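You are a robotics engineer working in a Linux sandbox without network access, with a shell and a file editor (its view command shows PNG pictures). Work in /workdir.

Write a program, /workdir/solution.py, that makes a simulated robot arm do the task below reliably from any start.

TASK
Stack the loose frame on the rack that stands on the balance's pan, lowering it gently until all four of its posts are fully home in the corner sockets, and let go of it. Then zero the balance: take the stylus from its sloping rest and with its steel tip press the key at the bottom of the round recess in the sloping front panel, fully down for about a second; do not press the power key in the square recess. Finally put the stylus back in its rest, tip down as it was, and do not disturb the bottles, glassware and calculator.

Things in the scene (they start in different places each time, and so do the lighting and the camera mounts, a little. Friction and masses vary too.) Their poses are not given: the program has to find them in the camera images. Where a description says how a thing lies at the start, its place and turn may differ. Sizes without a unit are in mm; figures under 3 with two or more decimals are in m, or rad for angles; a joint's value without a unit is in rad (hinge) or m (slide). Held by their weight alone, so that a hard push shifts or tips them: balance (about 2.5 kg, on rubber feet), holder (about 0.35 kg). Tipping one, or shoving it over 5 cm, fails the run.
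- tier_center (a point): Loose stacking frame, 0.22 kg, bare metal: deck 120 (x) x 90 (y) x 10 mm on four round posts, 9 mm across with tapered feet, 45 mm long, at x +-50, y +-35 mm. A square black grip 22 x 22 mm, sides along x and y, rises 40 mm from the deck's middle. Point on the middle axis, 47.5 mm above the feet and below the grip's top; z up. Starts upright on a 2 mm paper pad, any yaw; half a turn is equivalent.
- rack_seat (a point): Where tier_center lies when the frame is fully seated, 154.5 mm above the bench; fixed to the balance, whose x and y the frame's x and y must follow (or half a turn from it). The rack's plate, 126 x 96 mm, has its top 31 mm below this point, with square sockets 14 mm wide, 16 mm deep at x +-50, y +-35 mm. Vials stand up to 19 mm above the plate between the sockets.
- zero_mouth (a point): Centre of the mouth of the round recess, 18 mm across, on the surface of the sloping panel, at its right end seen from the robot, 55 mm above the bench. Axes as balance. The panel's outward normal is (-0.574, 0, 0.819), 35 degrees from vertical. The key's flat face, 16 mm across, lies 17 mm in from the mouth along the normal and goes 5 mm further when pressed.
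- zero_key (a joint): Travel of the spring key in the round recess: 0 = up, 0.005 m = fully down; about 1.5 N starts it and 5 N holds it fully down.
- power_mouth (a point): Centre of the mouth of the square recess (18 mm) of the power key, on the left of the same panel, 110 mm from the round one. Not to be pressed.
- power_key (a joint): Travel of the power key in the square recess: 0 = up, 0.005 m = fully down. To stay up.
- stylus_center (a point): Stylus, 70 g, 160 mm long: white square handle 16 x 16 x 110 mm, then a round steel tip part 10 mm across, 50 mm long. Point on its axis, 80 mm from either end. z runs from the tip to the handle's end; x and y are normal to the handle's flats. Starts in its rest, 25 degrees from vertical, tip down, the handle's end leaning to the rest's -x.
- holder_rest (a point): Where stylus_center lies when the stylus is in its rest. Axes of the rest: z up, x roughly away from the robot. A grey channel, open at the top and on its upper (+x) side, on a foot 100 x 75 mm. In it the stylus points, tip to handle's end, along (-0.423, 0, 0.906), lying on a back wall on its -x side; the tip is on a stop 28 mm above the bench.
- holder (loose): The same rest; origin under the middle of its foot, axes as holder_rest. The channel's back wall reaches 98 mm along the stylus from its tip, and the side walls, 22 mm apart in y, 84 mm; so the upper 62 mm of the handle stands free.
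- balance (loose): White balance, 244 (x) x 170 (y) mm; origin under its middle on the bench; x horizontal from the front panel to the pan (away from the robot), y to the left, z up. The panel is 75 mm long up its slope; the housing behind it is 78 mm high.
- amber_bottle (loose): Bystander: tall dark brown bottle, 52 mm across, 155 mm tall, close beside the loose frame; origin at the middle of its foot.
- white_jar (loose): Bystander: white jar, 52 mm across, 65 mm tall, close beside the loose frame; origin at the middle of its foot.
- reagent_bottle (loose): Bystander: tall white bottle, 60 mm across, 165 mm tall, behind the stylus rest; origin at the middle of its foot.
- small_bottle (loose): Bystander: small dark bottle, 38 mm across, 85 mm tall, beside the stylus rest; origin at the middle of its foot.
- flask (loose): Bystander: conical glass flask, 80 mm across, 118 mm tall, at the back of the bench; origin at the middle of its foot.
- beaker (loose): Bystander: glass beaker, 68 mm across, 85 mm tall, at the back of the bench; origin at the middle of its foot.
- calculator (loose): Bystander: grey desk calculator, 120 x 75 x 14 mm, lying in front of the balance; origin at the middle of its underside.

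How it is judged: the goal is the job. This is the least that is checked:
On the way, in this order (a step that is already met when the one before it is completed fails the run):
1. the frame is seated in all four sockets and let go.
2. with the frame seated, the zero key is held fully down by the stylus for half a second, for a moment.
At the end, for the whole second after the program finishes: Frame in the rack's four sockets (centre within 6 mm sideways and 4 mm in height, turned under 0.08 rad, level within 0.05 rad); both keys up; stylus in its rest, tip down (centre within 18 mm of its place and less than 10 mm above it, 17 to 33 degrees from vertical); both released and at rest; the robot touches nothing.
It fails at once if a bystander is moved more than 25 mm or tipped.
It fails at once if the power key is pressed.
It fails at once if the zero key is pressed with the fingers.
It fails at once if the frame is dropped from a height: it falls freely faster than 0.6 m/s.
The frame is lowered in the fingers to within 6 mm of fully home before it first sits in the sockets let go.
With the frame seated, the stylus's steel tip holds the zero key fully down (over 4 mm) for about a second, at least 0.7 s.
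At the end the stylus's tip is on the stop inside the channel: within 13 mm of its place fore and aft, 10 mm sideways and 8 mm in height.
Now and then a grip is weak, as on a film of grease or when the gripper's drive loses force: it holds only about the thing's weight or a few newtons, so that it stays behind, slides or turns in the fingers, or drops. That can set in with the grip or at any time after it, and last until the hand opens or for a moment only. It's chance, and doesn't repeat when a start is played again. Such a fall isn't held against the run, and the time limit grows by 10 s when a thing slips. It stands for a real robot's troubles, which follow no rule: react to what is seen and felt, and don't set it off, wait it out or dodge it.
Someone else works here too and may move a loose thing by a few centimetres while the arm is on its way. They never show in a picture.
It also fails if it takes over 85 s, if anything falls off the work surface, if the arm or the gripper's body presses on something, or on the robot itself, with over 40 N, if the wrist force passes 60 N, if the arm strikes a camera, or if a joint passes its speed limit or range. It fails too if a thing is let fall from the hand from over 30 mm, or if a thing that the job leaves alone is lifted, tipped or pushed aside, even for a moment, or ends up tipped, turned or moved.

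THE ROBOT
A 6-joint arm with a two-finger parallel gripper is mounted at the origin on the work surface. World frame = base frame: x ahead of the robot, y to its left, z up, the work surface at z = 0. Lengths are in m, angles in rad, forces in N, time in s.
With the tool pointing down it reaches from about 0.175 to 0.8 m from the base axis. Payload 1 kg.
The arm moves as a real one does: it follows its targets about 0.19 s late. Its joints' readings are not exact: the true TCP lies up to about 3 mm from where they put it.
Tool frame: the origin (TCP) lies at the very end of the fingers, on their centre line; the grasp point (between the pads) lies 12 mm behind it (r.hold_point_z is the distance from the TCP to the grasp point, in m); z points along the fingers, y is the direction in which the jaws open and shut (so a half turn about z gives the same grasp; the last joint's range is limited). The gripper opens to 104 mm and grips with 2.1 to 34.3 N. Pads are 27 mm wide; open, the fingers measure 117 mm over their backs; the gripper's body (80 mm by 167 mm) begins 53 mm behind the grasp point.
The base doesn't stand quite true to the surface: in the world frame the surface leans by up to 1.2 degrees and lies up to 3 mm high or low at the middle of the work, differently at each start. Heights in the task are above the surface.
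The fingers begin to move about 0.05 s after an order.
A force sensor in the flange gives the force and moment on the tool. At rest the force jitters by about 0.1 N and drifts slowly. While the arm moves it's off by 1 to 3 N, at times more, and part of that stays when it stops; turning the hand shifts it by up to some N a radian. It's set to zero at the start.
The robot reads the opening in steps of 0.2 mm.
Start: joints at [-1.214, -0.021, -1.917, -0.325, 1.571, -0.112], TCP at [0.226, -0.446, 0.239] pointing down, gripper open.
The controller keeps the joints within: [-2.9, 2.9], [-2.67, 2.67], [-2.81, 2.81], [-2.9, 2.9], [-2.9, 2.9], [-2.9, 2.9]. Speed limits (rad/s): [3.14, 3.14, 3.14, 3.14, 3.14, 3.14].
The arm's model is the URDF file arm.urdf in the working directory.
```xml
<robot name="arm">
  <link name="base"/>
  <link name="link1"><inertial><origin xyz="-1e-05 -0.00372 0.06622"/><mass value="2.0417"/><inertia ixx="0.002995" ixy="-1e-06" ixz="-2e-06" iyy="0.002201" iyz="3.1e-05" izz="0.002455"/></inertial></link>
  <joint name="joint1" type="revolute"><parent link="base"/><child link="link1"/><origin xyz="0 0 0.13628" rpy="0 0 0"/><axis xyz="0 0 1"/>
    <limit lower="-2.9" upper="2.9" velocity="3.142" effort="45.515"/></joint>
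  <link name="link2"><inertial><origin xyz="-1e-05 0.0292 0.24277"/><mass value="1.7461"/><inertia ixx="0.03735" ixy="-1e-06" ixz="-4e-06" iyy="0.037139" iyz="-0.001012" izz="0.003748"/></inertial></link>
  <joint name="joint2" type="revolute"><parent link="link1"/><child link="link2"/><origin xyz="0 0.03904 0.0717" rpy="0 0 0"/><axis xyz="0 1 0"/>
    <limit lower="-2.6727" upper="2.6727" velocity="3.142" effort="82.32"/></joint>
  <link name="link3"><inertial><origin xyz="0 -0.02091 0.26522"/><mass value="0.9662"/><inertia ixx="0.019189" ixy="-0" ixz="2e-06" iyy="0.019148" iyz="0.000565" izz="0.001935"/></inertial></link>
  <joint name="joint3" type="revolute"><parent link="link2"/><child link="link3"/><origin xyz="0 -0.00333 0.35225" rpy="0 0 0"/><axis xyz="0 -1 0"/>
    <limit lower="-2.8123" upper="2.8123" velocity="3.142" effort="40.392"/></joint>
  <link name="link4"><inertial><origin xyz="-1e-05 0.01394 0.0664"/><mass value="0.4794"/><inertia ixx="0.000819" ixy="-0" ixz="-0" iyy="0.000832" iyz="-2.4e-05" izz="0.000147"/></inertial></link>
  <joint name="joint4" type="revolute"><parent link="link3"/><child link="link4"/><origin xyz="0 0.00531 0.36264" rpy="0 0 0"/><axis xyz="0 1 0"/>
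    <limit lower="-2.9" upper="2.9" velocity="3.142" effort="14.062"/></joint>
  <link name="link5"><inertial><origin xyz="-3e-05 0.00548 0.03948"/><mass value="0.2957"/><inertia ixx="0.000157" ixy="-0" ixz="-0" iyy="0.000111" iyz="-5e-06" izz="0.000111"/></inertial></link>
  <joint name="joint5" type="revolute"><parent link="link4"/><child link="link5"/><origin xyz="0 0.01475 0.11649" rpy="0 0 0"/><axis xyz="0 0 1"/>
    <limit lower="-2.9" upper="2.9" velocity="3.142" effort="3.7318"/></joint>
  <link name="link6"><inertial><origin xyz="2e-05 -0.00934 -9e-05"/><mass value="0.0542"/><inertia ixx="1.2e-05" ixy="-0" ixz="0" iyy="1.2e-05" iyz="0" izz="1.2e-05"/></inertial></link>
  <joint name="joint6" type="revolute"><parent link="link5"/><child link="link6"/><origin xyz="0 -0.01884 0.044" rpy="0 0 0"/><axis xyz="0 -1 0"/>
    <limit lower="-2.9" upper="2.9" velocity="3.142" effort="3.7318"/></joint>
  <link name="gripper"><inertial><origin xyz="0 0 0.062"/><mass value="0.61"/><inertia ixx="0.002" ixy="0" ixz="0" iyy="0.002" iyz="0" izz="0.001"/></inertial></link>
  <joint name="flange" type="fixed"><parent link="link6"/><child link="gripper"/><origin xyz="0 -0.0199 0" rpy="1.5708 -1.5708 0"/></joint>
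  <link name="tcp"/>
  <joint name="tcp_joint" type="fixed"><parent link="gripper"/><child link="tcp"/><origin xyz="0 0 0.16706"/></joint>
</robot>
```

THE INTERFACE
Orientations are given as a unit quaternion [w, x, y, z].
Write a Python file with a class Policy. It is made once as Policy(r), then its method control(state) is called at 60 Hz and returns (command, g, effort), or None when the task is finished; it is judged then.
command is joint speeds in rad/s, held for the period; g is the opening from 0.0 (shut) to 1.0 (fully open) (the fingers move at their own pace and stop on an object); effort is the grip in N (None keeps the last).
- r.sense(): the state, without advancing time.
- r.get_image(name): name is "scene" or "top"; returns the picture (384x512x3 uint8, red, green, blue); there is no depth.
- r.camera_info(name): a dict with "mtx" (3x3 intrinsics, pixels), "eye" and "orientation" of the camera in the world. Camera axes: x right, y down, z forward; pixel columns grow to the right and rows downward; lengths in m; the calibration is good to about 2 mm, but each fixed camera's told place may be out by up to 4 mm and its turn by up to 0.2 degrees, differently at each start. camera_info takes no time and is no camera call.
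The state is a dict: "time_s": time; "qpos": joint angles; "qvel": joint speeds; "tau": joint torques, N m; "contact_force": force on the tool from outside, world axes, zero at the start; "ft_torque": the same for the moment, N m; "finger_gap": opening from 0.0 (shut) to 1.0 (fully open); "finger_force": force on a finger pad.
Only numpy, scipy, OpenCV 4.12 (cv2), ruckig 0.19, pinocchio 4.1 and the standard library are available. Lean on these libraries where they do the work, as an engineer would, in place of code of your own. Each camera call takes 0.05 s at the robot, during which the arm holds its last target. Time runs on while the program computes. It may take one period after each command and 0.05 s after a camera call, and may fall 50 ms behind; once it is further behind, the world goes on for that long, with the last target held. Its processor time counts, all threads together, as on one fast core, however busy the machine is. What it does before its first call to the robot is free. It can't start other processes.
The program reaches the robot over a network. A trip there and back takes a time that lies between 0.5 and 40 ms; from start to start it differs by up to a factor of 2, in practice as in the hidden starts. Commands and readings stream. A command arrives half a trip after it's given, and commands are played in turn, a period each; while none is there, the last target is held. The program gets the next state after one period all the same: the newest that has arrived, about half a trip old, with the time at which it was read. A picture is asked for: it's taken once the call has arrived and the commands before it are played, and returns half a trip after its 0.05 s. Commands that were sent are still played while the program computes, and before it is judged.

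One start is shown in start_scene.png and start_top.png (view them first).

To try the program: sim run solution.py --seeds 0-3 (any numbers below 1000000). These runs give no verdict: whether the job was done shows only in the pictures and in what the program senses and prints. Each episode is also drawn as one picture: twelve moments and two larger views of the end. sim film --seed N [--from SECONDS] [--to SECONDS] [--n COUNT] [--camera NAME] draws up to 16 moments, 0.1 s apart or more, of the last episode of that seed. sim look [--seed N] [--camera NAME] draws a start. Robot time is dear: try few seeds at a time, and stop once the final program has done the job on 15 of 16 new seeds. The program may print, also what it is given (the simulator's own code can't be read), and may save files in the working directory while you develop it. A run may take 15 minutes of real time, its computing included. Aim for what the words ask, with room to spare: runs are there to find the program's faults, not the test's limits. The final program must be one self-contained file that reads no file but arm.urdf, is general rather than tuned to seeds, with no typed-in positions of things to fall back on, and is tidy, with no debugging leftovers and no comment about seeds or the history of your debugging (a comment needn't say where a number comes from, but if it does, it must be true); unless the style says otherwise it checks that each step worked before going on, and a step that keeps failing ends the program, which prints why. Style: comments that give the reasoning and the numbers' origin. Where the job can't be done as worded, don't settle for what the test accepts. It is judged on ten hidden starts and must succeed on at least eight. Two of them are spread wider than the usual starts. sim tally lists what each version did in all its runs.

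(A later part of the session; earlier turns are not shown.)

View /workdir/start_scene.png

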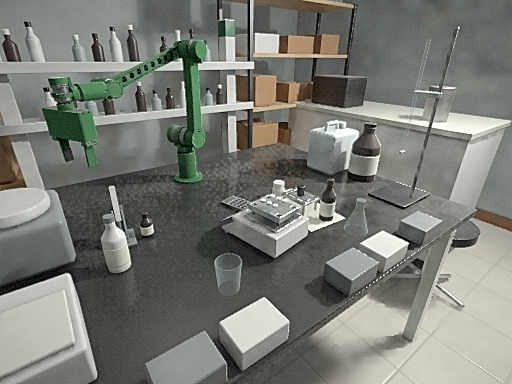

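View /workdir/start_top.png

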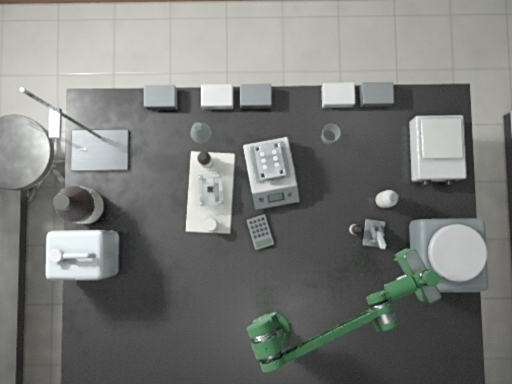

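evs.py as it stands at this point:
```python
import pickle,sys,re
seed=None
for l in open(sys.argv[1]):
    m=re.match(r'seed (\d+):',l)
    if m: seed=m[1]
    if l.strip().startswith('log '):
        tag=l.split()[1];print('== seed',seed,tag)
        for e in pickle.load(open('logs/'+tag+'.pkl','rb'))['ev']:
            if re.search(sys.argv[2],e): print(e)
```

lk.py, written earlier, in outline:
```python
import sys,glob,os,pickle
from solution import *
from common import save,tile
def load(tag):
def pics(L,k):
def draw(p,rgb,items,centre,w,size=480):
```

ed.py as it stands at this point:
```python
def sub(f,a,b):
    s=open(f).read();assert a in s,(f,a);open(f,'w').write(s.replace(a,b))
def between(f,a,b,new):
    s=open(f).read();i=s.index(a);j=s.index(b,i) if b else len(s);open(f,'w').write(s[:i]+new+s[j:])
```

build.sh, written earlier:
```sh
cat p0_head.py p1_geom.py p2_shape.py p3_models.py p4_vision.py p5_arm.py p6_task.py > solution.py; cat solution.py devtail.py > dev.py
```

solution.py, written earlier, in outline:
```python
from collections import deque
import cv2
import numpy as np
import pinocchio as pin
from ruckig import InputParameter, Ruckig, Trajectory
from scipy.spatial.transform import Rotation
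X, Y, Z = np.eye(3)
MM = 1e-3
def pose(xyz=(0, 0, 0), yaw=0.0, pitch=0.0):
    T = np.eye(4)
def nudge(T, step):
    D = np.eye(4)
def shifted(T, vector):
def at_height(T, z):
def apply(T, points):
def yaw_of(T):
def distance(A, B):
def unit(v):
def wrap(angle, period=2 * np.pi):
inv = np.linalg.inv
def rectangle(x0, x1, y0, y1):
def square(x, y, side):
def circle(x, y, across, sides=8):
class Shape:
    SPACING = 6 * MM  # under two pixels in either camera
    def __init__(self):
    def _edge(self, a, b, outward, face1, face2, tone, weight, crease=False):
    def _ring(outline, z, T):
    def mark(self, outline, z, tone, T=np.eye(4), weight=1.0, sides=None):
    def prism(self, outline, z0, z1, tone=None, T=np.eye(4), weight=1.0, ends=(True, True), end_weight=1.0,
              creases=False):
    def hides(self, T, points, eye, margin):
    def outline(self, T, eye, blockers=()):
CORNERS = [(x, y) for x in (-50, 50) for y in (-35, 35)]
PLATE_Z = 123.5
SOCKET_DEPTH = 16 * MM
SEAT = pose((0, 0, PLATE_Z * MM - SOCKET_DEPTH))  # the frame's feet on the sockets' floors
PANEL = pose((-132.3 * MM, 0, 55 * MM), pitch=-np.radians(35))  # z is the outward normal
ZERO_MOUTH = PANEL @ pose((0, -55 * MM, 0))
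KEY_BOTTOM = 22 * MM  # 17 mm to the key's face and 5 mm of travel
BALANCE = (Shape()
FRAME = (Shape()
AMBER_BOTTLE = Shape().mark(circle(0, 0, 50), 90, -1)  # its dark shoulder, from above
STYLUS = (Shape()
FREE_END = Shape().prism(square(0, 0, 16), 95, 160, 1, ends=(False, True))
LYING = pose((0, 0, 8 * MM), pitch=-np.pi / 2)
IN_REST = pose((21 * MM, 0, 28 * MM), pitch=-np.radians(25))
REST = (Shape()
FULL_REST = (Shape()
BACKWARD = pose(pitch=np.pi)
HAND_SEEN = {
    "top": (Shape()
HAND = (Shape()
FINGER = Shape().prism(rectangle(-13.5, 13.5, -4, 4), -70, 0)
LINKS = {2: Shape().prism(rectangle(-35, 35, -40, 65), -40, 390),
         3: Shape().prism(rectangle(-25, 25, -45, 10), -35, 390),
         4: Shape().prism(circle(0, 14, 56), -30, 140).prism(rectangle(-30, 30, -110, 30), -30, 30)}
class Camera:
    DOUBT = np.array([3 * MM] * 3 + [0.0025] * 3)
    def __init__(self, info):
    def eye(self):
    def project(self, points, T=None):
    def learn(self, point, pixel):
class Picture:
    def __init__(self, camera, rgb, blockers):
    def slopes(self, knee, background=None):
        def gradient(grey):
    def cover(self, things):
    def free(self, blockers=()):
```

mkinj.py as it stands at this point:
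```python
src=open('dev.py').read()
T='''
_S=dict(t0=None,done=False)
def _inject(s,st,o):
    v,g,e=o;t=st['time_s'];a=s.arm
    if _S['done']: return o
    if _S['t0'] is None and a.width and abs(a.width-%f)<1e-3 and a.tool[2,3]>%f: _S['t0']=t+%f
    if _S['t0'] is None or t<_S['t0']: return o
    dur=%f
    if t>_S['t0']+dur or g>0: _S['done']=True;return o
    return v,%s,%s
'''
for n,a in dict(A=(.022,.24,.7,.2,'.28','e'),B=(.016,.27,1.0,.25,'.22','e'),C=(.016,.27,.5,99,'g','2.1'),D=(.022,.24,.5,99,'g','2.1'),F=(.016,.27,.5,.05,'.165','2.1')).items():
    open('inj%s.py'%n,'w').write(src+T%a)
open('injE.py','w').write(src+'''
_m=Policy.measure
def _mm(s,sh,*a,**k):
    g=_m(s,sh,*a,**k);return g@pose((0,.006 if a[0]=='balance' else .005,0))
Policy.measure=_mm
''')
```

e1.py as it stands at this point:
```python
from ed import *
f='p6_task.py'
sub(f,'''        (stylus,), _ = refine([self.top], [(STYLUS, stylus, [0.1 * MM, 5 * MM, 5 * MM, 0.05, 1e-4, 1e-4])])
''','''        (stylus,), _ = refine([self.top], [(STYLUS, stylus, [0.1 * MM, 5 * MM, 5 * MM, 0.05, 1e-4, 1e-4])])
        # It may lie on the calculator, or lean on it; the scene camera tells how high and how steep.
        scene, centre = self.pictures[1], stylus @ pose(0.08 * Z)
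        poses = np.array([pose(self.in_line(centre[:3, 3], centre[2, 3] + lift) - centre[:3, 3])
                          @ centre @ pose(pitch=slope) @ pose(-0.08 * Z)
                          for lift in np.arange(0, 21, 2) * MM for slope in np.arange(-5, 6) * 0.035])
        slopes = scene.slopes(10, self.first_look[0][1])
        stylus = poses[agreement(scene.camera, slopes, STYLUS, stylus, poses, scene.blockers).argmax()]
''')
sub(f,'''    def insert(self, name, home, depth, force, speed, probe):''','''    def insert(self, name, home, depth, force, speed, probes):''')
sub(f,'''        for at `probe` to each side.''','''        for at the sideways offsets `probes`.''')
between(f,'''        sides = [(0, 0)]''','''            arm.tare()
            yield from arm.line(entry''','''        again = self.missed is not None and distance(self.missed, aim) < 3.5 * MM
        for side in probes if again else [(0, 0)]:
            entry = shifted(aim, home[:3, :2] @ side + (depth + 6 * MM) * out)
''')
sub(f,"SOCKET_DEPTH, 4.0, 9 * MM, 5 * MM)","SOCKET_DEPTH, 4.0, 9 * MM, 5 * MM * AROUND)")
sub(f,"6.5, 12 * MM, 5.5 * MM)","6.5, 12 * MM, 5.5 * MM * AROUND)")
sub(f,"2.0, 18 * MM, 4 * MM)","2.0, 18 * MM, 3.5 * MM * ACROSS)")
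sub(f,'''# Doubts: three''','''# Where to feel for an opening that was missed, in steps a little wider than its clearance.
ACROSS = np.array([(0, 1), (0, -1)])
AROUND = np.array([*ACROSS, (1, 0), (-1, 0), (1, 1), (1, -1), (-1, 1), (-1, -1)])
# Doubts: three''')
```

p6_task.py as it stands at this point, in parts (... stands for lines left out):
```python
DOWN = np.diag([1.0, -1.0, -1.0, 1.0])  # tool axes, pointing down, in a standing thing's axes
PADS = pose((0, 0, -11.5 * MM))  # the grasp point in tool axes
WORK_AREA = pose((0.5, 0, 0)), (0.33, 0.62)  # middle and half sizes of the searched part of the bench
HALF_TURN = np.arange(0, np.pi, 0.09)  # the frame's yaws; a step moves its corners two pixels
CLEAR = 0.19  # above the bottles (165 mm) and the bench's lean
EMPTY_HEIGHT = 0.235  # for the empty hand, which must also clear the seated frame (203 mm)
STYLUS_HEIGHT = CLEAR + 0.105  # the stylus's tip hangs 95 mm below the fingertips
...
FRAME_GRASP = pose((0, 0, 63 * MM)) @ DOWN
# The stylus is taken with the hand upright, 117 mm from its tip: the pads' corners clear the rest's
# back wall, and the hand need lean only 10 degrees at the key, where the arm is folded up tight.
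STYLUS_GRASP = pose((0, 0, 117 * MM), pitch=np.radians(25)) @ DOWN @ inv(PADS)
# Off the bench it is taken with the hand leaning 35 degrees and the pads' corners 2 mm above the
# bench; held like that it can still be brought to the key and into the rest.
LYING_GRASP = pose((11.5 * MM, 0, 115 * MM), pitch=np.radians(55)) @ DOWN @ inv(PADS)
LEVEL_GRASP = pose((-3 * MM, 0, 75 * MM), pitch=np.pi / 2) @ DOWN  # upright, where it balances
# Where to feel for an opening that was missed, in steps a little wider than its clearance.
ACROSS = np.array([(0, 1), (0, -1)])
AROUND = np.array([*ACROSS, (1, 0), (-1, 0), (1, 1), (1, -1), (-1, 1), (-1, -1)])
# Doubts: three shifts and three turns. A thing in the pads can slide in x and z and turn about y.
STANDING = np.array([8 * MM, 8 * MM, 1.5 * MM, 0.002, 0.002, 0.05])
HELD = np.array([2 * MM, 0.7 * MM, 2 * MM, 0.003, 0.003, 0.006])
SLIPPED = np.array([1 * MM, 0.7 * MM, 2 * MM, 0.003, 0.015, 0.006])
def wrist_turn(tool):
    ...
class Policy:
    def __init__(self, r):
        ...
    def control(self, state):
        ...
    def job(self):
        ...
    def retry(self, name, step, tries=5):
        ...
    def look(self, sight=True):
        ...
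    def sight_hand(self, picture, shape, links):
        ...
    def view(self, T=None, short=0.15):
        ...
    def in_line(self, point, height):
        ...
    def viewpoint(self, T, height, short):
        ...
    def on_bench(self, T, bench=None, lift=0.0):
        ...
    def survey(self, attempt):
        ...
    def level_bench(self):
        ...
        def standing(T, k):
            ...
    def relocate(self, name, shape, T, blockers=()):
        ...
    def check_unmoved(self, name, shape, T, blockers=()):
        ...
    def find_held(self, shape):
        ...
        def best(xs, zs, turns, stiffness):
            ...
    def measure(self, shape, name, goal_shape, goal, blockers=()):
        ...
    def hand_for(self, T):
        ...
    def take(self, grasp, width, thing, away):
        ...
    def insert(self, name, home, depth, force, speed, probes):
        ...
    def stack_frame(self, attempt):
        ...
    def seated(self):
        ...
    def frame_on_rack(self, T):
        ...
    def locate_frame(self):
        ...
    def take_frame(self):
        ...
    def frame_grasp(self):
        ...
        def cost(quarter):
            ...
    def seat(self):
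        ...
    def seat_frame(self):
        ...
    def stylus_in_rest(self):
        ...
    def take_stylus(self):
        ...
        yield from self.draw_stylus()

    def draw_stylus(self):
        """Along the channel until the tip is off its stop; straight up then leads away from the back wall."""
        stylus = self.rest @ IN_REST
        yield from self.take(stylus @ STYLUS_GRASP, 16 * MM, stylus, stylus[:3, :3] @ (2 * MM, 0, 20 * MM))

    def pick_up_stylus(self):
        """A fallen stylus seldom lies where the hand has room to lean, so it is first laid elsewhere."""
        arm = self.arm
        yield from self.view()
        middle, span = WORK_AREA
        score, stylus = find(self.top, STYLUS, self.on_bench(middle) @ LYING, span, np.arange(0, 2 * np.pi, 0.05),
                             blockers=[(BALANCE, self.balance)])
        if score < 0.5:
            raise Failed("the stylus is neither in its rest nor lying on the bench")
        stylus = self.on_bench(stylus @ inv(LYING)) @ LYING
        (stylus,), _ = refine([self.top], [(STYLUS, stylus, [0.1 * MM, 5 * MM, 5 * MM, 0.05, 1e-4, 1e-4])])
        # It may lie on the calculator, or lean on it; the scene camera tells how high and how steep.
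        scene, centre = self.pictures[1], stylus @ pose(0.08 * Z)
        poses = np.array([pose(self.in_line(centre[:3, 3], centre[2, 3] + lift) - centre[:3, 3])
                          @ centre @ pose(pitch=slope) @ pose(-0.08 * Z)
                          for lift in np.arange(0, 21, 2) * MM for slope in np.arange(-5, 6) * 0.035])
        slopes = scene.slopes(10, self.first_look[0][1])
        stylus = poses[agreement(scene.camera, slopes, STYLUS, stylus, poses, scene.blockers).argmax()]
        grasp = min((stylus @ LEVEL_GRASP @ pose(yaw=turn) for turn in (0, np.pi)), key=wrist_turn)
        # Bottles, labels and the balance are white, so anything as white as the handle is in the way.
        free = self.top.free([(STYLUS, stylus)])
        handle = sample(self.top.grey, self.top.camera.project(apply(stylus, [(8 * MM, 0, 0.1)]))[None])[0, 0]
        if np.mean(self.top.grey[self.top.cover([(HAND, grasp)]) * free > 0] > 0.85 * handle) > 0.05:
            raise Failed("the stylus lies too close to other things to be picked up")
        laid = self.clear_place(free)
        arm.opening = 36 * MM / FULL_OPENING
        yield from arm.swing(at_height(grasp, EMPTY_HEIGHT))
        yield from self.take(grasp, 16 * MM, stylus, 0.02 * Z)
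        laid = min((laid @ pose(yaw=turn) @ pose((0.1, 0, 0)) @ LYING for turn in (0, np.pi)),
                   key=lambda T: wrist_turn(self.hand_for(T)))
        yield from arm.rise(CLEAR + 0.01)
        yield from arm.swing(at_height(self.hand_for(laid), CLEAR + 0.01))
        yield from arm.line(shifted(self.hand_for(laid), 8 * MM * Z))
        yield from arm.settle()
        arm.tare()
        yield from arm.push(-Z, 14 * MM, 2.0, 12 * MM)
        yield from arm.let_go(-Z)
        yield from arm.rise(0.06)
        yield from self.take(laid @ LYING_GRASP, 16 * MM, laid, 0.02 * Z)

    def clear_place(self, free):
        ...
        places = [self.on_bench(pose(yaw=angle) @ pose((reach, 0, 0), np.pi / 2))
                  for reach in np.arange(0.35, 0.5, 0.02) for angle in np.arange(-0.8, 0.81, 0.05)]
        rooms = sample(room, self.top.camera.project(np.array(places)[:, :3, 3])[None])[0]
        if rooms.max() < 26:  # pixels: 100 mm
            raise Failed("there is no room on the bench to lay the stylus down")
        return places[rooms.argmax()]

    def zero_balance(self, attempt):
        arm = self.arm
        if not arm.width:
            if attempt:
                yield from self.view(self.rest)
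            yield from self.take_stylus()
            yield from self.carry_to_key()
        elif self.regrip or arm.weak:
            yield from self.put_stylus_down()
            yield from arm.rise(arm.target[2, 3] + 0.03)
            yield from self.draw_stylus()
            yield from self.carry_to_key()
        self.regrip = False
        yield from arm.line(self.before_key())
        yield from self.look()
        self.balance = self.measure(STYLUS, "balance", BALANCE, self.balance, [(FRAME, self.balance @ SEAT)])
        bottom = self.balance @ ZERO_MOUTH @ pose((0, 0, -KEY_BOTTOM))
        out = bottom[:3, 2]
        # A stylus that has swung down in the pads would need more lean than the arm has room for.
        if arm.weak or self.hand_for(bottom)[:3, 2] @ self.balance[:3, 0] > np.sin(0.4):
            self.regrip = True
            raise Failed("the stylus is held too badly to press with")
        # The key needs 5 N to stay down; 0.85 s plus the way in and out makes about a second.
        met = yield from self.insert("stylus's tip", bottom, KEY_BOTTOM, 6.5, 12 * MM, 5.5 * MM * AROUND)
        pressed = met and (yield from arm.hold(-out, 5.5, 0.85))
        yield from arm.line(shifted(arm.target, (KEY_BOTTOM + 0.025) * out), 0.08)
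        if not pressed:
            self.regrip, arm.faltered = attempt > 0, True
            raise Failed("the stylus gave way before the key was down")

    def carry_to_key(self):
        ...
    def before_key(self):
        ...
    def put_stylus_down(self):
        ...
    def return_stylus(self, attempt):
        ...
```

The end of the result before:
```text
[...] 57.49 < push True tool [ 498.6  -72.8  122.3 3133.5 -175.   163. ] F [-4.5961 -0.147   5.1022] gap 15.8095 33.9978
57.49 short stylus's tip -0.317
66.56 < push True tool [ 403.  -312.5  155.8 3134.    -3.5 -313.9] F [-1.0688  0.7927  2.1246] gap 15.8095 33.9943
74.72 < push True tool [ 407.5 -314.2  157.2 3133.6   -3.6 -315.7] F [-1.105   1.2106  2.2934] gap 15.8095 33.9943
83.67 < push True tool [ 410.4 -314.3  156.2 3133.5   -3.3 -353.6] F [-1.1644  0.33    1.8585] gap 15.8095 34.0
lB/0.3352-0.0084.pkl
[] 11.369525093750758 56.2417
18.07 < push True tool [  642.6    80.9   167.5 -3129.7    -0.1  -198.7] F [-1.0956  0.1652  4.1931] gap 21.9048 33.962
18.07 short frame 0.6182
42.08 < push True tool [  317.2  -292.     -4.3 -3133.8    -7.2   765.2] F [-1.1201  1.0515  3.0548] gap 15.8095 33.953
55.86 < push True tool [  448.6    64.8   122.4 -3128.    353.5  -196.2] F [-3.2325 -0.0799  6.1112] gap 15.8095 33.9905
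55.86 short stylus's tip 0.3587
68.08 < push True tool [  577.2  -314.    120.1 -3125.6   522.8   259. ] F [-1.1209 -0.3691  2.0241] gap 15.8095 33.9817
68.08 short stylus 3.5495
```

```bash
cd /workdir && rm -f logs/*; python3 mkinj.py; python3 - <<'E'
s=open('injE.py').read().replace(".006 if a[0]=='balance' else .005","0 if a[0]=='balance' else .005");open('injE.py','w').write(s)
E
sim run injB.py --seeds 14,16,17 > oB.txt 2>&1; rm -rf lB; mkdir lB; mv logs/* lB/; cat oB.txt;  sim run injE.py --seeds 14 > oE.txt 2>&1; cat oE.txt;  python3 evs.py oE.txt 'REST|< push|short'
```

```text
seed 14: ran (62.01 s, 3.05 s of it while the program computed)
  peaks (forces smoothed over 0.04 s; joint_speed as a share of its limit): {'wrist_N': 17.02, 'joint_speed': 0.57}
  printed:
    27.4 s, zeroing the balance: it slipped out of the fingers
    35.0 s, zeroing the balance: the hand met something on its way
    43.5 s, zeroing the balance: the hand met something on its way
    52.0 s, zeroing the balance: the hand met something on its way
    60.6 s, zeroing the balance: the hand met something on its way
    Stopped: zeroing the balance failed 5 times, the last time because the hand met something on its way
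    log 0.34970.0283
seed 16: ran (53.29 s, 3.53 s of it while the program computed)
  peaks (forces smoothed over 0.04 s; joint_speed as a share of its limit): {'wrist_N': 3.55, 'joint_speed': 0.48}; upsets: ['balance was moved 20 mm at 11.6 s']
  printed:
    12.9 s, stacking the frame: the balance seems to have been moved
    32.4 s, zeroing the balance: it slipped out of the fingers
    36.5 s, zeroing the balance: there is no room on the bench to lay the stylus down
    41.4 s, zeroing the balance: there is no room on the bench to lay the stylus down
    46.5 s, zeroing the balance: there is no room on the bench to lay the stylus down
    51.4 s, zeroing the balance: there is no room on the bench to lay the stylus down
    Stopped: zeroing the balance failed 5 times, the last time because there is no room on the bench to lay the stylus down
    log 0.35390.0093
seed 17: ran (70.39 s, 2.19 s of it while the program computed)
  peaks (forces smoothed over 0.04 s; joint_speed as a share of its limit): {'wrist_N': 7.37, 'joint_speed': 0.53}
  printed:
    27.4 s, zeroing the balance: it slipped out of the fingers
    Done: frame seated, balance zeroed, stylus in its rest.
    log 0.3665-0.0022
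seed 14 drawn, picture: /workdir/pics/film_75_14.png
seed 16 drawn, picture: /workdir/pics/film_75_16.png
seed 17 drawn, picture: /workdir/pics/film_75_17.png
3 run
seed 14: ran (59.44 s, 2.02 s of it while the program computed)
  peaks (forces smoothed over 0.04 s; joint_speed as a share of its limit): {'wrist_N': 10.29, 'joint_speed': 0.57}
  printed:
    42.7 s, putting the stylus back: the stylus stopped 38 mm short
    Done: frame seated, balance zeroed, stylus in its rest.
    log 0.34970.0283
seed 14 drawn, picture: /workdir/pics/film_76_14.png
1 run
== seed 14 0.34970.0283
0.36 fit BALANCE [671.4  11.5   2.   -5.2  -2.4 161.6] q[0.96 0.8 ] FULL_REST [ 440.7 -328.6    2.9   -3.5   -4.5 -314.2] q[0.83 0.68]
3.48 fit BALANCE [671.2  12.1  -0.1  -6.6  -0.7 162.5] q[0.96 0.83] FULL_REST [ 440.4 -328.7    1.7   -5.6   -3.7 -312.3] q[0.84 0.68]
11.01 fit BALANCE [671.   11.3  -0.5  -6.3  -0.5 162.2] q[0.96 0.82] FULL_REST [ 440.2 -329.3    1.3   -5.3   -3.3 -313.6] q[0.82 0.68]
17.58 < push True tool [ 669.2   11.9  171.6 3135.9   -3.   167.6] F [-2.1164 -1.2033  4.0298] gap 22.2857 33.5169
17.58 short frame 0.7848
20.87 fit REST [ 440.3 -329.     1.4   -5.3   -3.3 -312.3] q[0.92 0.36]
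20.87 fit FULL_REST [ 440.1 -328.8    1.4   -5.3   -3.5 -312.6] q[0.84 0.68]
33.16 < push True tool [ 498.4  -73.4  122.3 3133.1 -175.3  163.4] F [-4.9935  0.1938  5.3312] gap 15.8095 34.0071
33.16 short stylus's tip 0.5086
37.39 fit STYLUS [ 359.4 -182.4  219.1   -0.6 -686.2 -469.7] q[0.74 0.74] REST [ 440.3 -329.6    1.1   -5.3   -3.3 -311.2] q[0.92 0.34]
42.19 < push True tool [ 402.  -312.2  155.4 3133.8   -4.1 -312.2] F [-1.4714  1.2279  2.3505] gap 15.8095 33.9997
45.57 fit STYLUS [ 359.8 -179.2  218.3   -0.9 -686.  -461.8] q[0.78 0.74] REST [ 441.6 -329.9    1.1   -5.3   -3.4 -314.8] q[0.92 0.34]
50.39 < push True tool [ 405.2 -309.6  155.8 3133.8   -4.  -315.9] F [-0.8713  0.7974  2.047 ] gap 15.8095 33.9987
55.24 < push True tool [ 416.7 -321.   124.5 3133.4   -2.9 -312.5] F [-1.4003  0.8761  1.9611] gap 15.8095 33.9997
55.24 short stylus 3.3038
58.02 fit REST [ 444.4 -330.3    1.2   -5.3   -3.4 -326.1] q[0.89 0.34]
58.02 fit FULL_REST [ 444.2 -331.     1.1   -4.9   -3.4 -317.2] q[0.81 0.68]
```

```bash
cd /workdir && cp lB/* logs/ && cat > t11.py <<'E'
from lk import *
import solution as S
p=Policy(None);out=[]
for tag in ['0.3497','0.3539']:
    L=pickle.load(open(glob.glob('lB/'+tag+'*')[0],'rb'))
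    ft=[f for f in L['fits'] if f[1]==['STYLUS']][0];k=ft[0];P=pics(L,k);P0=pics(L,0);p.cameras=dict(top=P[0].camera)
    st=ft[2][0];scene,centre=P[1],st@pose(.08*Z)
    poses=np.array([pose(p.in_line(centre[:3,3],centre[2,3]+l)-centre[:3,3])@centre@pose(pitch=s)@pose(-.08*Z) for l in np.arange(0,21,2)*MM for s in np.arange(-5,6)*.035])
    a=agreement(scene.camera,scene.slopes(10,P0[1]),STYLUS,st,poses,scene.blockers);print(a.reshape(11,11).round(0));b=poses[a.argmax()];print(b)
    for q,n in zip(P,('top','scene')): out.append(draw(q,L['looks'][k]['im'][n],[(STYLUS,b)],centre[:3,3],35))
    for e in L['ev']:
        if 27<float(e.split()[0])<37 and 'sight' not in e:print(e[:200])
    if tag=='0.3497': trace(L,33.8,35.2,4)
    else:
        top=P[0];free=top.free([(STYLUS,b)])
        edges = np.linalg.norm(top.slopes(10), axis=2) * free > 0.5
        m=np.uint8(~edges & (top.grey * free < 170))
        out.append(cv2.resize(np.dstack([m*255.]*3).astype(np.float32),(480,480)));out.append(cv2.resize(L['looks'][k]['im']['top'].astype(np.float32),(480,480)))
save('a.png',tile(out,3))
E
python3 t11.py
```

View /workdir/a.png

```text
[[18. 24. 33. 49. 56. 56. 47. 33. 27. 23. 19.]
 [23. 27. 36. 39. 41. 37. 27. 21. 20. 18. 17.]
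 [23. 33. 36. 31. 22. 15. 10. 12. 14. 13. 16.]
 [26. 33. 32. 27. 13.  2.  6. 12. 12. 13. 13.]
 [31. 31. 28. 22. 15. 16. 20. 19. 17. 13. 13.]
 [31. 28. 25. 22. 27. 31. 26. 24. 23. 21. 17.]
 [28. 30. 26. 26. 30. 30. 26. 21. 22. 23. 22.]
 [27. 25. 24. 28. 27. 22. 20. 18. 17. 18. 18.]
 [27. 21. 20. 21. 18. 16. 12. 13. 11.  9. 14.]
 [21. 19. 18. 12.  7.  7.  9.  9.  5.  6.  7.]
 [13. 14. 12.  4. -2. -4. -2. -2.  2.  5.  4.]]
[[-0.   -0.04 -1.    0.47]
 [ 0.01  1.   -0.04 -0.05]
 [ 1.   -0.01 -0.    0.01]
 [ 0.    0.    0.    1.  ]]
29.08 look 7
29.08 find 0.7007 [ 440.2 -331.8    1.3   -5.2   -3.3 -312. ] moved [ 0. -3.]
29.08 fit REST [ 440.2 -329.     1.2   -5.2   -3.3 -309.2] q[0.92 0.34]
30.75 look 8
30.75 find 0.7869 [  467.    -51.      7.4 -1817.7 -1564.6  1867.7] moved [-33. -51.]
30.75 fit STYLUS [  467.6   -50.7     7.7 -1777.1 -1564.6  1817.7] q[0.74]
33.82 [392.58 -56.35  58.35] [ 0.04  2.63 -8.13] [-0.4  -1.86 -0.03] [ 0.04  0.01 -0.01] 36.0 0.0
33.88 [392.83 -56.11  56.1 ] [-0.21  2.39 -9.87] [-0.48 -2.17  0.58] [ 0.03 -0.01 -0.03] 36.0 0.0
33.95 [392.92 -55.79  53.33] [ -0.3    2.07 -11.11] [ 0.33 -1.63  0.01] [ 0.02  0.   -0.  ] 36.0 0.0
34.02 [392.86 -55.47  49.95] [ -0.24   1.75 -11.73] [ 0.62 -1.84  0.58] [ 0.04  0.01 -0.01] 36.0 0.0
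34.08 [392.78 -55.19  46.21] [ -0.15   1.47 -11.99] [ 0.4  -1.52  0.59] [ 0.04  0.   -0.03] 36.0 0.0
34.15 [392.71 -54.99  42.3 ] [ -0.08   1.27 -12.08] [ 0.47 -0.97  0.31] [ 0.03  0.   -0.02] 36.0 0.0
34.22 [392.67 -54.85  38.32] [ -0.04   1.12 -12.1 ] [ 0.17 -0.65 -0.23] [ 0.02  0.01 -0.01] 36.0 0.0
34.28 [392.64 -54.75  34.32] [ -0.02   1.02 -12.1 ] [-0.52 -0.93 -0.56] [ 0.03  0.01 -0.01] 36.0 0.0
34.35 [392.63 -54.69  30.31] [ -0.     0.97 -12.09] [-0.68 -1.66  0.27] [ 0.04  0.01 -0.01] 36.0 0.0
34.42 [392.62 -54.67  26.31] [  0.01   0.94 -12.08] [ 1.38 -2.07  0.49] [ 0.03  0.02 -0.02] 36.0 0.0
34.48 [392.62 -54.66  22.31] [  0.     0.93 -12.09] [ 0.99 -1.67  1.1 ] [ 0.02  0.   -0.  ] 36.0 0.0
34.55 [392.62 -54.65  18.31] [  0.     0.93 -11.88] [-0.37 -2.19  0.56] [ 0.03  0.01 -0.  ] 36.0 0.0
34.62 [392.6  -54.66  14.31] [ 0.02  0.93 -9.64] [-0.02 -1.63  0.47] [ 0.03  0.   -0.03] 36.0 0.0
34.68 [395.98 -54.53  13.72] [-1.95 -0.07  7.98] [-5.37 -0.73 17.21] [0.53 0.86 0.11] 36.0 8.6
34.75 [396.56 -54.4   13.9 ] [-2.53 -0.2   7.8 ] [ 2.98 -3.14  7.62] [ 0.02 -0.42  0.  ] 36.0 3.6
34.82 [393.7  -55.21  14.45] [0.33 0.61 7.26] [-0.25 -1.8  -0.81] [ 0.02  0.02 -0.03] 36.0 0.0
34.88 [393.47 -54.8   16.79] [0.56 0.2  4.92] [ 0.02 -0.81 -0.05] [ 0.05 -0.   -0.02] 36.0 0.0
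34.95 [393.47 -54.5   18.56] [ 0.56 -0.1   3.14] [-0.   -1.2  -0.63] [ 0.05  0.   -0.02] 36.0 0.0
35.02 [393.46 -54.59  19.69] [ 0.57 -0.01  2.01] [-0.2  -1.14 -0.61] [ 0.    0.01 -0.03] 36.0 0.0
35.08 [393.44 -54.85  20.36] [0.59 0.24 1.34] [ 0.08 -1.04 -0.43] [ 0.03  0.   -0.01] 40.8 0.0
35.15 [393.39 -55.37  20.78] [0.63 0.77 0.92] [-0.29 -1.81 -0.49] [ 0.01 -0.    0.  ] 55.8 0.0
[[21. 23. 34. 41. 50. 49. 36. 25. 17. 15. 16.]
 [19. 28. 30. 39. 39. 31. 23. 16. 13. 11. 13.]
 [20. 25. 28. 28. 22. 14. 10. 13. 15. 14. 12.]
 [21. 23. 25. 18.  8.  5.  7. 12. 15. 17. 12.]
 [20. 23. 22. 15.  9.  8. 14. 17. 19. 16. 15.]
 [21. 25. 21. 19. 19. 23. 23. 22. 19. 16. 17.]
 [23. 20. 19. 21. 28. 29. 25. 21. 17. 17. 17.]
 [20. 19. 19. 21. 24. 25. 24. 17. 17. 16. 17.]
 [20. 19. 17. 19. 17. 14. 12. 14. 14. 14. 14.]
 [17. 16. 17. 14.  8.  4.  4.  6.  6.  8.  9.]
 [11.  9.  8.  4. -1. -4. -3. -3. -1. -1.  0.]]
[[-0.03 -0.03 -1.    0.49]
 [ 0.01  1.   -0.03 -0.08]
 [ 1.   -0.01 -0.03  0.01]
 [ 0.    0.    0.    1.  ]]
27.31 look 8
27.31   like 0.9914
27.31   like 0.9754
29.14 > grip
29.54 < grip None tool [ 383.7  222.3  121.9 3135.2    8.3  135.8] F [-0.0165  0.0561  0.3351] gap 15.8095 33.9996
34.14 look 9
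34.14 find 0.7249 [410.9 225.4  -0.9  -7.3   8.4 137. ] moved [0. 0.]
34.14 fit REST [410.2 226.3  -0.5  -7.3   8.4 136.5] q[0.91 0.27]
36.49 look 10
36.49 find 0.7841 [  494.1   -80.9     8.3  -851.6 -1559.7   901.6] moved [ -6. -81.]
36.49 fit STYLUS [  492.7   -82.8     9.   -817.1 -1559.7   851.6] q[0.82]
```

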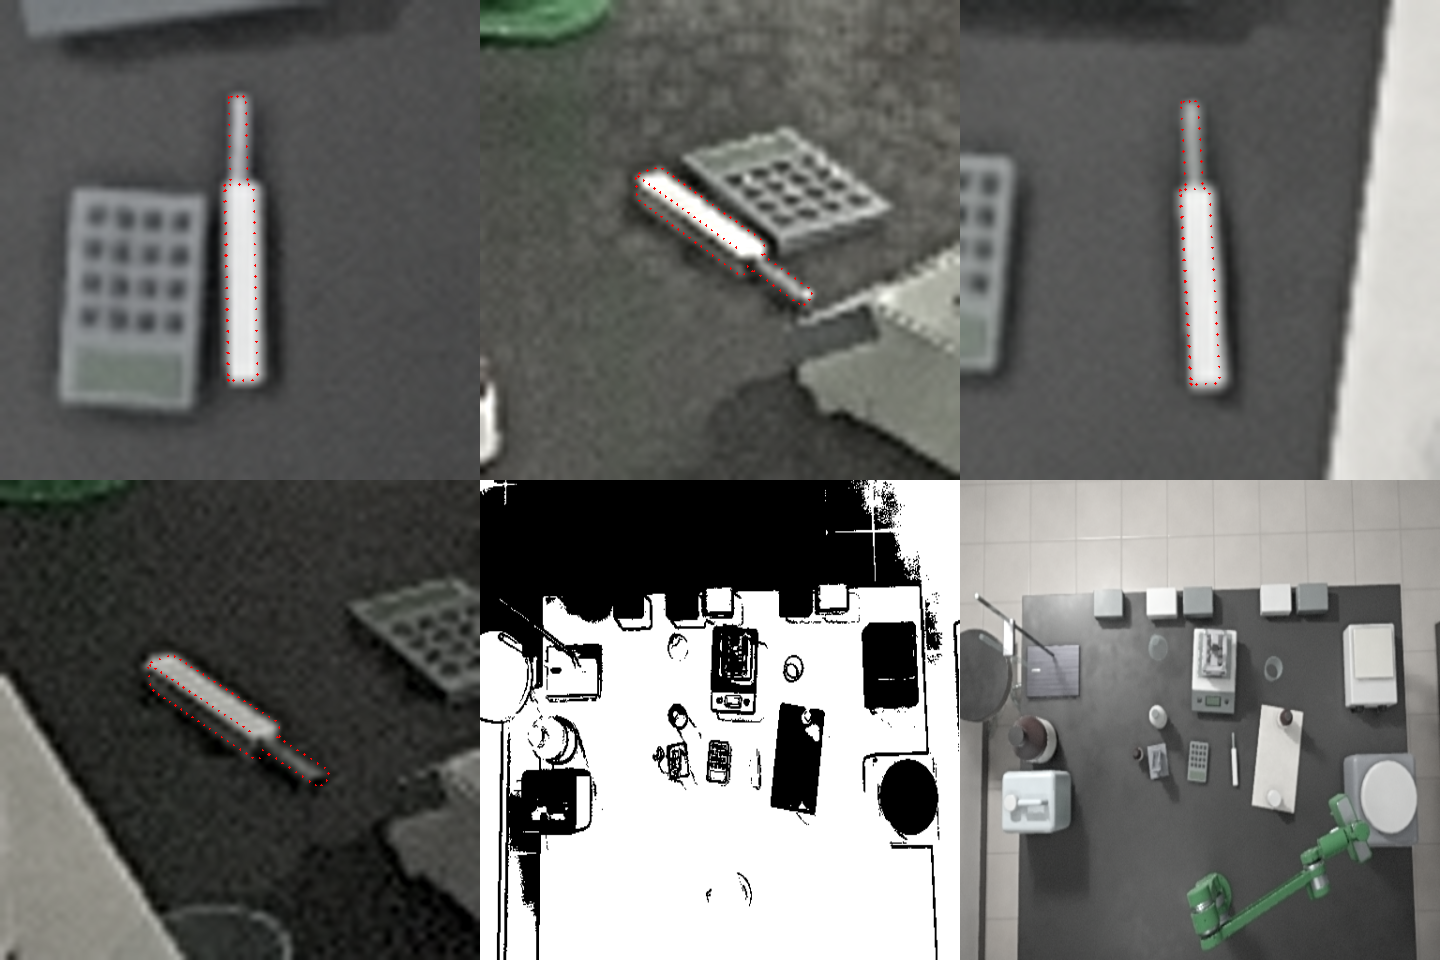

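```bash
cd /workdir && cat > e1.py <<'E'
from ed import *
f='p6_task.py'
between(f,'''    def pick_up_stylus(self):''','''    def zero_balance(''','''    def find_fallen_stylus(self):
        (middle, span), scene = WORK_AREA, self.pictures[1]
        score, stylus = find(self.top, STYLUS, self.on_bench(middle) @ LYING, span, np.arange(0, 2 * np.pi, 0.05),
                             blockers=[(BALANCE, self.balance)])
        if score < 0.5:
            raise Failed("the stylus is neither in its rest nor lying on the bench")
        stylus = self.on_bench(stylus @ inv(LYING)) @ LYING
        (stylus,), _ = refine([self.top], [(STYLUS, stylus, [0.1 * MM, 5 * MM, 5 * MM, 0.05, 1e-4, 1e-4])])
        # It may lie on the calculator, or lean on it; the scene camera tells how high and how steep.
        centre = stylus @ pose(0.08 * Z)
        poses = np.array([pose(self.in_line(centre[:3, 3], centre[2, 3] + lift) - centre[:3, 3])
                          @ centre @ pose(pitch=slope) @ pose(-0.08 * Z)
                          for lift in np.arange(0, 21, 2) * MM for slope in np.arange(-5, 6) * 0.035])
        slopes = scene.slopes(10, self.first_look[0][1])
        return poses[agreement(scene.camera, slopes, STYLUS, stylus, poses, scene.blockers).argmax()]

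    def level_grasp(self, stylus):
        """An upright grasp of a lying stylus, and its width: near the middle, but with bare bench for the fingers."""
        def shade(spots):
            return sample(self.top.grey, self.top.camera.project(apply(stylus, np.array(spots) * MM))[None])

        # The bench is darker than all that stands on it. The stretch that would put the pads on the
        # step between tip and handle, at 50 mm, is left out.
        along = min((20, 30, 70, 80, 100, 120, 140, 155), key=lambda z: 0.2 * abs(z - 80) + shade(
            [(0, y, z + k) for y in (-26, -19, 19, 26) for k in (-15, -5, 5, 15)]).max())
        grasp = stylus @ pose((-3 * MM, 0, along * MM), pitch=np.pi / 2) @ DOWN
        # Bottles, labels and the balance are white, so anything as white as the handle is in the hand's way.
        under = self.top.cover([(HAND, grasp)]) * self.top.free([(STYLUS, stylus)]) > 0
        if np.mean(self.top.grey[under] > 0.85 * shade([(8, 0, 100)])[0, 0]) > 0.05:
            raise Failed("the stylus lies too close to other things to be picked up")
        return min(grasp, grasp @ pose(yaw=np.pi), key=wrist_turn), (16 if along > 50 else 10) * MM

    def clear_place(self, stylus):
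        """The barest spot of bench at an easy reach, with x across the line to the robot."""
        bare = (np.linalg.norm(self.top.slopes(10), axis=2) < 0.5) & (self.top.grey < 170) & (self.top.free() > 0)
        bare |= cv2.dilate(self.top.cover([(STYLUS, stylus)]), np.ones((7, 7))) > 0  # with its shadow
        room = cv2.distanceTransform(np.uint8(bare), cv2.DIST_L2, 3)
        places = [self.on_bench(pose(yaw=angle) @ pose((reach, 0, 0), np.pi / 2))
                  for reach in np.arange(0.32, 0.5, 0.02) for angle in np.arange(-1.2, 1.21, 0.05)]
        rooms = sample(room, self.top.camera.project(np.array(places)[:, :3, 3])[None])[0]
        if rooms.max() < 26:  # pixels: 100 mm
            raise Failed("there is no room on the bench to lay the stylus down")
        return places[rooms.argmax()]

    def pick_up_stylus(self):
        """A fallen stylus seldom lies where the hand has room to lean, so it is first laid elsewhere."""
        arm = self.arm
        yield from self.view()
        stylus = self.find_fallen_stylus()
        (grasp, width), laid = self.level_grasp(stylus), self.clear_place(stylus)
        arm.opening = 36 * MM / FULL_OPENING
        yield from arm.swing(at_height(grasp, EMPTY_HEIGHT))
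        yield from self.take(grasp, width, stylus, 0.02 * Z)
        laid = min((laid @ pose(yaw=turn) @ pose((0.1, 0, 0)) @ LYING for turn in (0, np.pi)),
                   key=lambda T: wrist_turn(self.hand_for(T)))
        yield from arm.rise(CLEAR + 0.01)
        yield from arm.swing(at_height(self.hand_for(laid), CLEAR + 0.01))
        yield from arm.line(shifted(self.hand_for(laid), 8 * MM * Z))
        yield from arm.settle()
        arm.tare()
        yield from arm.push(-Z, 14 * MM, 2.0, 12 * MM)
        yield from arm.let_go(-Z)
        yield from arm.rise(0.06)
        yield from self.take(laid @ LYING_GRASP, 16 * MM, laid, 0.02 * Z)

''')
sub(f,'''LEVEL_GRASP = pose((-3 * MM, 0, 75 * MM), pitch=np.pi / 2) @ DOWN  # upright, where it balances
''','')
E
python3 e1.py && sh build.sh && python3 mkinj.py; rm -f logs/*; sim run injB.py --seeds 14,16,18 > oB.txt 2>&1; cat oB.txt
```

```text
seed 14: ran (71.87 s, 2.41 s of it while the program computed)
  peaks (forces smoothed over 0.04 s; joint_speed as a share of its limit): {'wrist_N': 7.9, 'joint_speed': 0.57}
  printed:
    27.3 s, zeroing the balance: it slipped out of the fingers
    Done: frame seated, balance zeroed, stylus in its rest.
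    log 0.34970.0283
seed 16: ran (79.9 s, 2.49 s of it while the program computed)
  peaks (forces smoothed over 0.04 s; joint_speed as a share of its limit): {'wrist_N': 6.88, 'joint_speed': 0.48}; upsets: ['balance was moved 20 mm at 11.6 s']
  printed:
    12.9 s, stacking the frame: the balance seems to have been moved
    32.4 s, zeroing the balance: it slipped out of the fingers
    41.1 s: the grip is weak; setting the thing down to take it again
    41.9 s: the grip is weak; setting the thing down to take it again
    Done: frame seated, balance zeroed, stylus in its rest.
    log 0.35390.0093
seed 18: ran (62.08 s, 3.52 s of it while the program computed)
  peaks (forces smoothed over 0.04 s; joint_speed as a share of its limit): {'wrist_N': 4.31, 'joint_speed': 0.43}; upsets: ['balance was moved 35 mm at 14.6 s']
  printed:
    17.0 s, stacking the frame: the frame stopped 17 mm short
    36.6 s, zeroing the balance: it slipped out of the fingers
    42.6 s, zeroing the balance: the pose at [0.251 0.086 0.061] is out of reach
    48.7 s, zeroing the balance: the pose at [0.251 0.086 0.061] is out of reach
    54.8 s, zeroing the balance: the pose at [0.251 0.086 0.061] is out of reach
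    60.7 s, zeroing the balance: the pose at [0.251 0.086 0.061] is out of reach
    Stopped: zeroing the balance failed 5 times, the last time because the pose at [0.251 0.086 0.061] is out of reach
    log 0.3243-0.0070
seed 14 drawn, picture: /workdir/pics/film_79_14.png
seed 16 drawn, picture: /workdir/pics/film_79_16.png
seed 18 drawn, picture: /workdir/pics/film_79_18.png
3 run
```

```bash
cd /workdir && python3 lk.py 0.3539 t 40 44 6; python3 evs.py oB.txt 'STYLUS \[' | tail -5; cat > t12.py <<'E'
from lk import *
A.q=np.array([0.3,-0.021,-1.917,-0.325,1.571,-0.112])
for z in(.005,.06,.12,.235):
    for r in np.arange(.15,.35,.01):
        try:q=A.inverse(pose((r,0,z))@DOWN);print(z,round(r,2),q);break
        except Failed:pass
E
python3 t12.py
```

```text
40.01 [405.4  -58.07  33.28] [ -0.29   0.25 -12.1 ] [-0.61 -0.02  0.64] [ 0.17 -0.19  0.05] 36.0 0.0
40.11 [405.38 -58.03  27.27] [ -0.27   0.21 -12.09] [-0.82  0.29  0.53] [ 0.16 -0.21  0.06] 36.0 0.0
40.21 [405.37 -58.02  21.26] [ -0.26   0.2  -12.02] [-0.2   0.51  0.36] [ 0.15 -0.2   0.04] 36.0 0.0
40.31 [405.35 -58.02  15.29] [-0.24  0.2  -8.75] [-0.69  1.2   0.74] [ 0.17 -0.2   0.07] 36.0 0.0
40.41 [405.15 -57.97  10.37] [-0.04  0.14 -3.84] [-0.49 -0.17  0.62] [ 0.16 -0.21  0.06] 36.0 0.0
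40.51 [405.19 -57.97   7.99] [-0.08  0.15 -1.46] [-0.74  0.13  0.31] [ 0.16 -0.19  0.06] 36.0 0.0
40.61 [405.31 -58.01   7.11] [-0.2   0.19 -0.59] [-0.18  0.2   0.67] [ 0.16 -0.21  0.07] 36.0 0.0
40.71 [405.35 -58.02   6.8 ] [-0.24  0.2  -0.27] [-0.4   0.14  0.64] [ 0.15 -0.21  0.05] 36.0 0.0
40.81 [405.36 -58.03   6.68] [-0.25  0.21 -0.15] [-0.14 -0.13  0.65] [ 0.16 -0.2   0.05] 28.0 0.0
40.91 [405.32 -58.28   6.66] [-0.22  0.46 -0.14] [-0.62  0.26  1.  ] [ 0.16 -0.18  0.06] 15.8 34.0
41.01 [405.34 -58.26   6.66] [-0.24  0.44 -0.13] [-0.75  0.15  1.31] [ 0.16 -0.2   0.06] 15.8 34.0
41.11 [405.36 -58.26   6.66] [-0.25  0.44 -0.14] [-0.69  0.55  1.25] [ 0.16 -0.19  0.05] 16.0 21.9
41.21 [405.36 -58.24   6.66] [-0.25  0.42 -0.13] [-0.32  0.28  1.18] [ 0.17 -0.17  0.04] 16.0 21.5
41.31 [405.37 -58.24   6.65] [-0.26  0.42 -0.13] [-0.9   0.47  1.63] [ 0.17 -0.18  0.04] 16.0 21.5
41.41 [405.25 -57.99   6.5 ] [-0.14  0.17  0.03] [-0.88 -0.12  0.33] [ 0.17 -0.19  0.04] 20.6 0.0
41.51 [405.22 -57.72   6.39] [-0.11 -0.1   0.13] [-0.94  0.28  0.43] [ 0.17 -0.2   0.05] 33.9 0.0
41.61 [405.22 -57.69   6.38] [-0.11 -0.13  0.15] [-0.6   0.05  0.71] [ 0.17 -0.19  0.04] 27.8 0.0
41.71 [405.19 -57.86   6.4 ] [-0.08  0.04  0.13] [-0.61 -0.37  0.68] [ 0.16 -0.24  0.07] 15.8 34.0
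41.81 [405.18 -57.86   6.39] [-0.07  0.04  0.14] [-0.79  0.25  0.97] [ 0.16 -0.19  0.05] 15.8 34.0
41.91 [405.19 -57.86   6.39] [-0.08  0.04  0.13] [-0.57  0.34  0.87] [ 0.16 -0.19  0.06] 16.0 14.5
42.01 [405.17 -57.86   6.38] [-0.07  0.04  0.15] [-0.84  0.11  0.52] [ 0.16 -0.19  0.04] 16.0 14.0
42.11 [405.18 -57.86   6.38] [-0.07  0.04  0.14] [-0.48  0.21  1.  ] [ 0.16 -0.21  0.05] 16.0 14.0
42.21 [405.2  -57.71   6.37] [-0.09 -0.11  0.16] [-0.75  0.07  0.43] [ 0.18 -0.2   0.06] 20.6 0.0
42.31 [405.21 -57.68   6.37] [-0.1  -0.14  0.15] [-0.59  0.24  0.53] [ 0.17 -0.2   0.04] 33.9 0.0
42.41 [405.21 -57.68   6.37] [-0.1  -0.15  0.16] [-0.3  0.1  0.7] [ 0.17 -0.2   0.05] 27.8 0.0
42.51 [405.21 -57.75   6.38] [-0.1  -0.07  0.14] [-0.43  0.09  0.81] [ 0.16 -0.19  0.07] 15.8 34.0
42.61 [405.21 -57.75   6.38] [-0.1  -0.07  0.14] [-0.19 -0.03  0.73] [ 0.17 -0.2   0.06] 15.8 34.0
42.71 [405.21 -57.75   6.38] [-0.1  -0.07  0.64] [-0.32  0.27  0.62] [ 0.19 -0.21  0.06] 15.8 34.0
42.81 [405.2  -57.75   6.38] [-0.09 -0.07  5.49] [-0.42  0.15  0.71] [ 0.14 -0.26  0.06] 15.8 34.0
42.91 [404.26 -57.42   7.27] [ 0.85 -0.4  10.61] [-0.42 -0.49 -0.84] [ 0.17 -0.19  0.06] 15.8 34.0
43.01 [404.2  -57.47  11.53] [ 0.91 -0.35 12.29] [-0.75  0.18 -0.67] [ 0.19 -0.22  0.07] 15.8 34.0
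43.11 [403.95 -57.49  16.85] [ 1.16 -0.33  9.66] [-0.2  -0.04 -0.44] [ 0.18 -0.22  0.06] 15.8 34.0
43.21 [404.41 -57.66  21.88] [ 0.7  -0.16  5.13] [-0.55 -0.16 -0.5 ] [ 0.19 -0.21  0.04] 15.8 34.0
43.31 [404.67 -57.77  24.72] [ 0.44 -0.05  9.03] [-0.42  0.33 -1.05] [ 0.2  -0.22  0.05] 15.8 34.0
43.41 [404.47 -57.73  28.19] [ 0.64 -0.09 22.21] [-1.5  -0.28 -1.2 ] [ 0.2  -0.2   0.06] 15.8 34.0
43.51 [404.44 -57.74  37.21] [ 0.67 -0.09 37.24] [-0.29  0.35 -2.34] [ 0.21 -0.22  0.05] 15.8 34.0
43.61 [404.87 -57.86  53.55] [ 0.24  0.04 45.89] [-0.19  0.34 -1.26] [ 0.19 -0.2   0.05] 15.8 34.0
43.71 [405.58 -58.05  75.01] [-0.47  0.23 49.43] [-0.03 -0.46 -0.41] [ 0.19 -0.22  0.05] 15.8 34.0
43.81 [406.02 -58.18  98.64] [-0.91  0.36 50.8 ] [-0.83  0.16 -1.16] [ 0.2  -0.21  0.03] 15.8 34.0
43.91 [406.21 -58.23 123.07] [-1.1   0.41 50.72] [-0.86 -0.05 -0.38] [ 0.18 -0.22  0.06] 15.8 34.0
== seed 18 0.3243-0.0070
40.42 fit STYLUS [  319.5    46.7     6.6  2125.  -1558.7 -2649.6] q[0.82]
46.58 fit STYLUS [  319.3    46.8     6.6  2125.  -1558.7 -2649.6] q[0.82]
52.73 fit STYLUS [  319.2    46.8     6.6  2124.9 -1558.7 -2649.6] q[0.82]
58.58 fit STYLUS [  319.2    46.1     6.6  2120.5 -1558.7 -2649.6] q[0.86]
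0.005 0.3 [-0.19  0.09 -2.76 -1.29  1.57 -0.19]
0.06 0.29 [-0.19 -0.32 -2.76 -0.87  1.57 -0.19]
0.12 0.22 [-0.26 -1.05 -2.78 -0.16  1.57 -0.26]
0.235 0.15 [-0.38 -1.37 -2.48  0.47  1.57 -0.38]
```

```bash
cd /workdir && cat > t13.py <<'E'
from lk import *
A.q=np.array([0.3,-0.021,-1.917,-0.325,1.571,-0.112])
for z in(.06,.19,.235,.295,.33):
    for r in np.arange(.9,.5,-.01):
        try:q=A.inverse(pose((r,0,z))@DOWN);print(z,round(r,2));break
        except Failed:pass
rows=[]
for f in sorted(glob.glob('keep/*.pkl')):
    L=pickle.load(open(f,'rb'));l=L['looks'][1]
    if l['frame'] is None: continue
    r=[]
    for n in('balance','rest','frame'):
        T=l[n];r+=[T[0,3],T[1,3],np.hypot(*T[:2,3]),yaw_of(T)]
    Q=np.array([t[0]['qpos'] for t in L['ticks']]);P=np.array([A.forward(q)[:3,3] for q in Q]);V=np.linalg.norm(np.diff(P[:,:2],axis=0),axis=1)*60
    g=np.array([t[0]['finger_gap']*104 for t in L['ticks']])[1:];z=P[1:,2]
    fast=V>.13
    r+=[z[fast&(g>30)].min(),z[fast&(abs(g-22)<1)].min(),z[fast&(abs(g-16)<1)].min(),abs(Q[:,2]).max(),abs(Q[:,5]).max(),abs(Q[:,4]).max()]
    rows.append(r)
R=np.array(rows);np.set_printoptions(precision=3);print(R)
E
python3 t13.py
```

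```text
0.06 0.87
0.19 0.85
0.235 0.83
0.295 0.81
0.33 0.79
[[ 0.707  0.084  0.712 -0.115  0.575  0.375  0.686 -0.16   0.422 -0.255  0.493  1.485  0.198  0.231  0.282  2.315  0.957  1.607]
 [ 0.569  0.084  0.575  0.045  0.548  0.252  0.603  0.045  0.563 -0.285  0.631  2.565  0.197  0.226  0.284  2.614  0.343  1.614]
 [ 0.68  -0.003  0.68  -0.205  0.491 -0.291  0.571  0.115  0.449  0.45   0.636  1.35   0.196  0.232  0.283  2.327  0.862  1.619]
 [ 0.569 -0.12   0.582 -0.195  0.509 -0.408  0.652 -0.     0.395  0.306  0.5    0.09   0.198  0.221  0.283  2.531  0.825  1.624]
 [ 0.701  0.075  0.705 -0.115  0.416  0.411  0.585 -0.045  0.569 -0.198  0.602  2.79   0.198  0.229  0.282  2.312  0.713  1.617]
 [ 0.641  0.084  0.646 -0.195  0.602 -0.306  0.675  0.275  0.47   0.39   0.611  0.09   0.198  0.223  0.284  2.387  0.859  1.61 ]
 [ 0.683 -0.054  0.685 -0.     0.488 -0.411  0.638 -0.16   0.479  0.186  0.514  1.26   0.198  0.227  0.283  2.318  0.987  1.627]
 [ 0.62   0.066  0.624 -0.08   0.497 -0.252  0.557 -0.16   0.47   0.264  0.539  2.745  0.197  0.224  0.283  2.456  0.796  1.617]
 [ 0.566 -0.063  0.569 -0.205  0.353 -0.282  0.452 -0.045  0.383  0.24   0.452  3.015  0.197  0.222  0.281  2.583  0.836  1.632]
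 [ 0.674  0.012  0.674  0.16   0.44  -0.33   0.55  -0.32   0.56   0.264  0.619  2.565  0.198  0.228  0.283  2.351  0.849  1.676]
 [ 0.701 -0.009  0.701 -0.08   0.413  0.225  0.47   0.125  0.416 -0.261  0.491  0.36   0.199  0.227  0.282  2.406  1.003  1.631]
 [ 0.686 -0.036  0.687  0.08   0.386 -0.399  0.555 -0.32   0.584  0.333  0.672  2.97   0.196  0.223  0.282  2.353  0.631  1.638]
 [ 0.614  0.069  0.618 -0.205  0.446  0.402  0.6   -0.035  0.551 -0.387  0.673  1.395  0.198  0.226  0.281  2.463  1.04   1.614]
 [ 0.635 -0.075  0.639 -0.08   0.401 -0.42   0.581  0.08   0.467  0.21   0.512  2.97   0.198  0.224  0.281  2.377  1.043  1.652]
 [ 0.572 -0.093  0.58   0.115  0.461 -0.303  0.552 -0.32   0.434  0.42   0.604  2.43   0.196  0.224  0.283  2.446  1.318  1.688]
 [ 0.575  0.009  0.575  0.115  0.428 -0.351  0.554 -0.16   0.398  0.354  0.533  2.43   0.195  0.221  0.283  2.495  1.287  1.647]
 [ 0.674 -0.081  0.679 -0.125  0.422  0.471  0.632  0.16   0.554 -0.369  0.666  3.015  0.197  0.224  0.282  2.297  0.567  1.637]
 [ 0.656 -0.039  0.657 -0.16   0.497  0.294  0.577 -0.115  0.557 -0.3    0.633  2.43   0.198  0.224  0.282  2.356  0.594  1.617]
 [ 0.617 -0.033  0.618 -0.08   0.509 -0.264  0.573  0.24   0.461  0.42   0.624  1.575  0.198  0.226  0.284  2.428  0.94   1.624]
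 [ 0.578 -0.072  0.582 -0.16   0.467 -0.393  0.61   0.115  0.371  0.273  0.461  2.07   0.197  0.225  0.281  2.528  1.674  1.615]]
```

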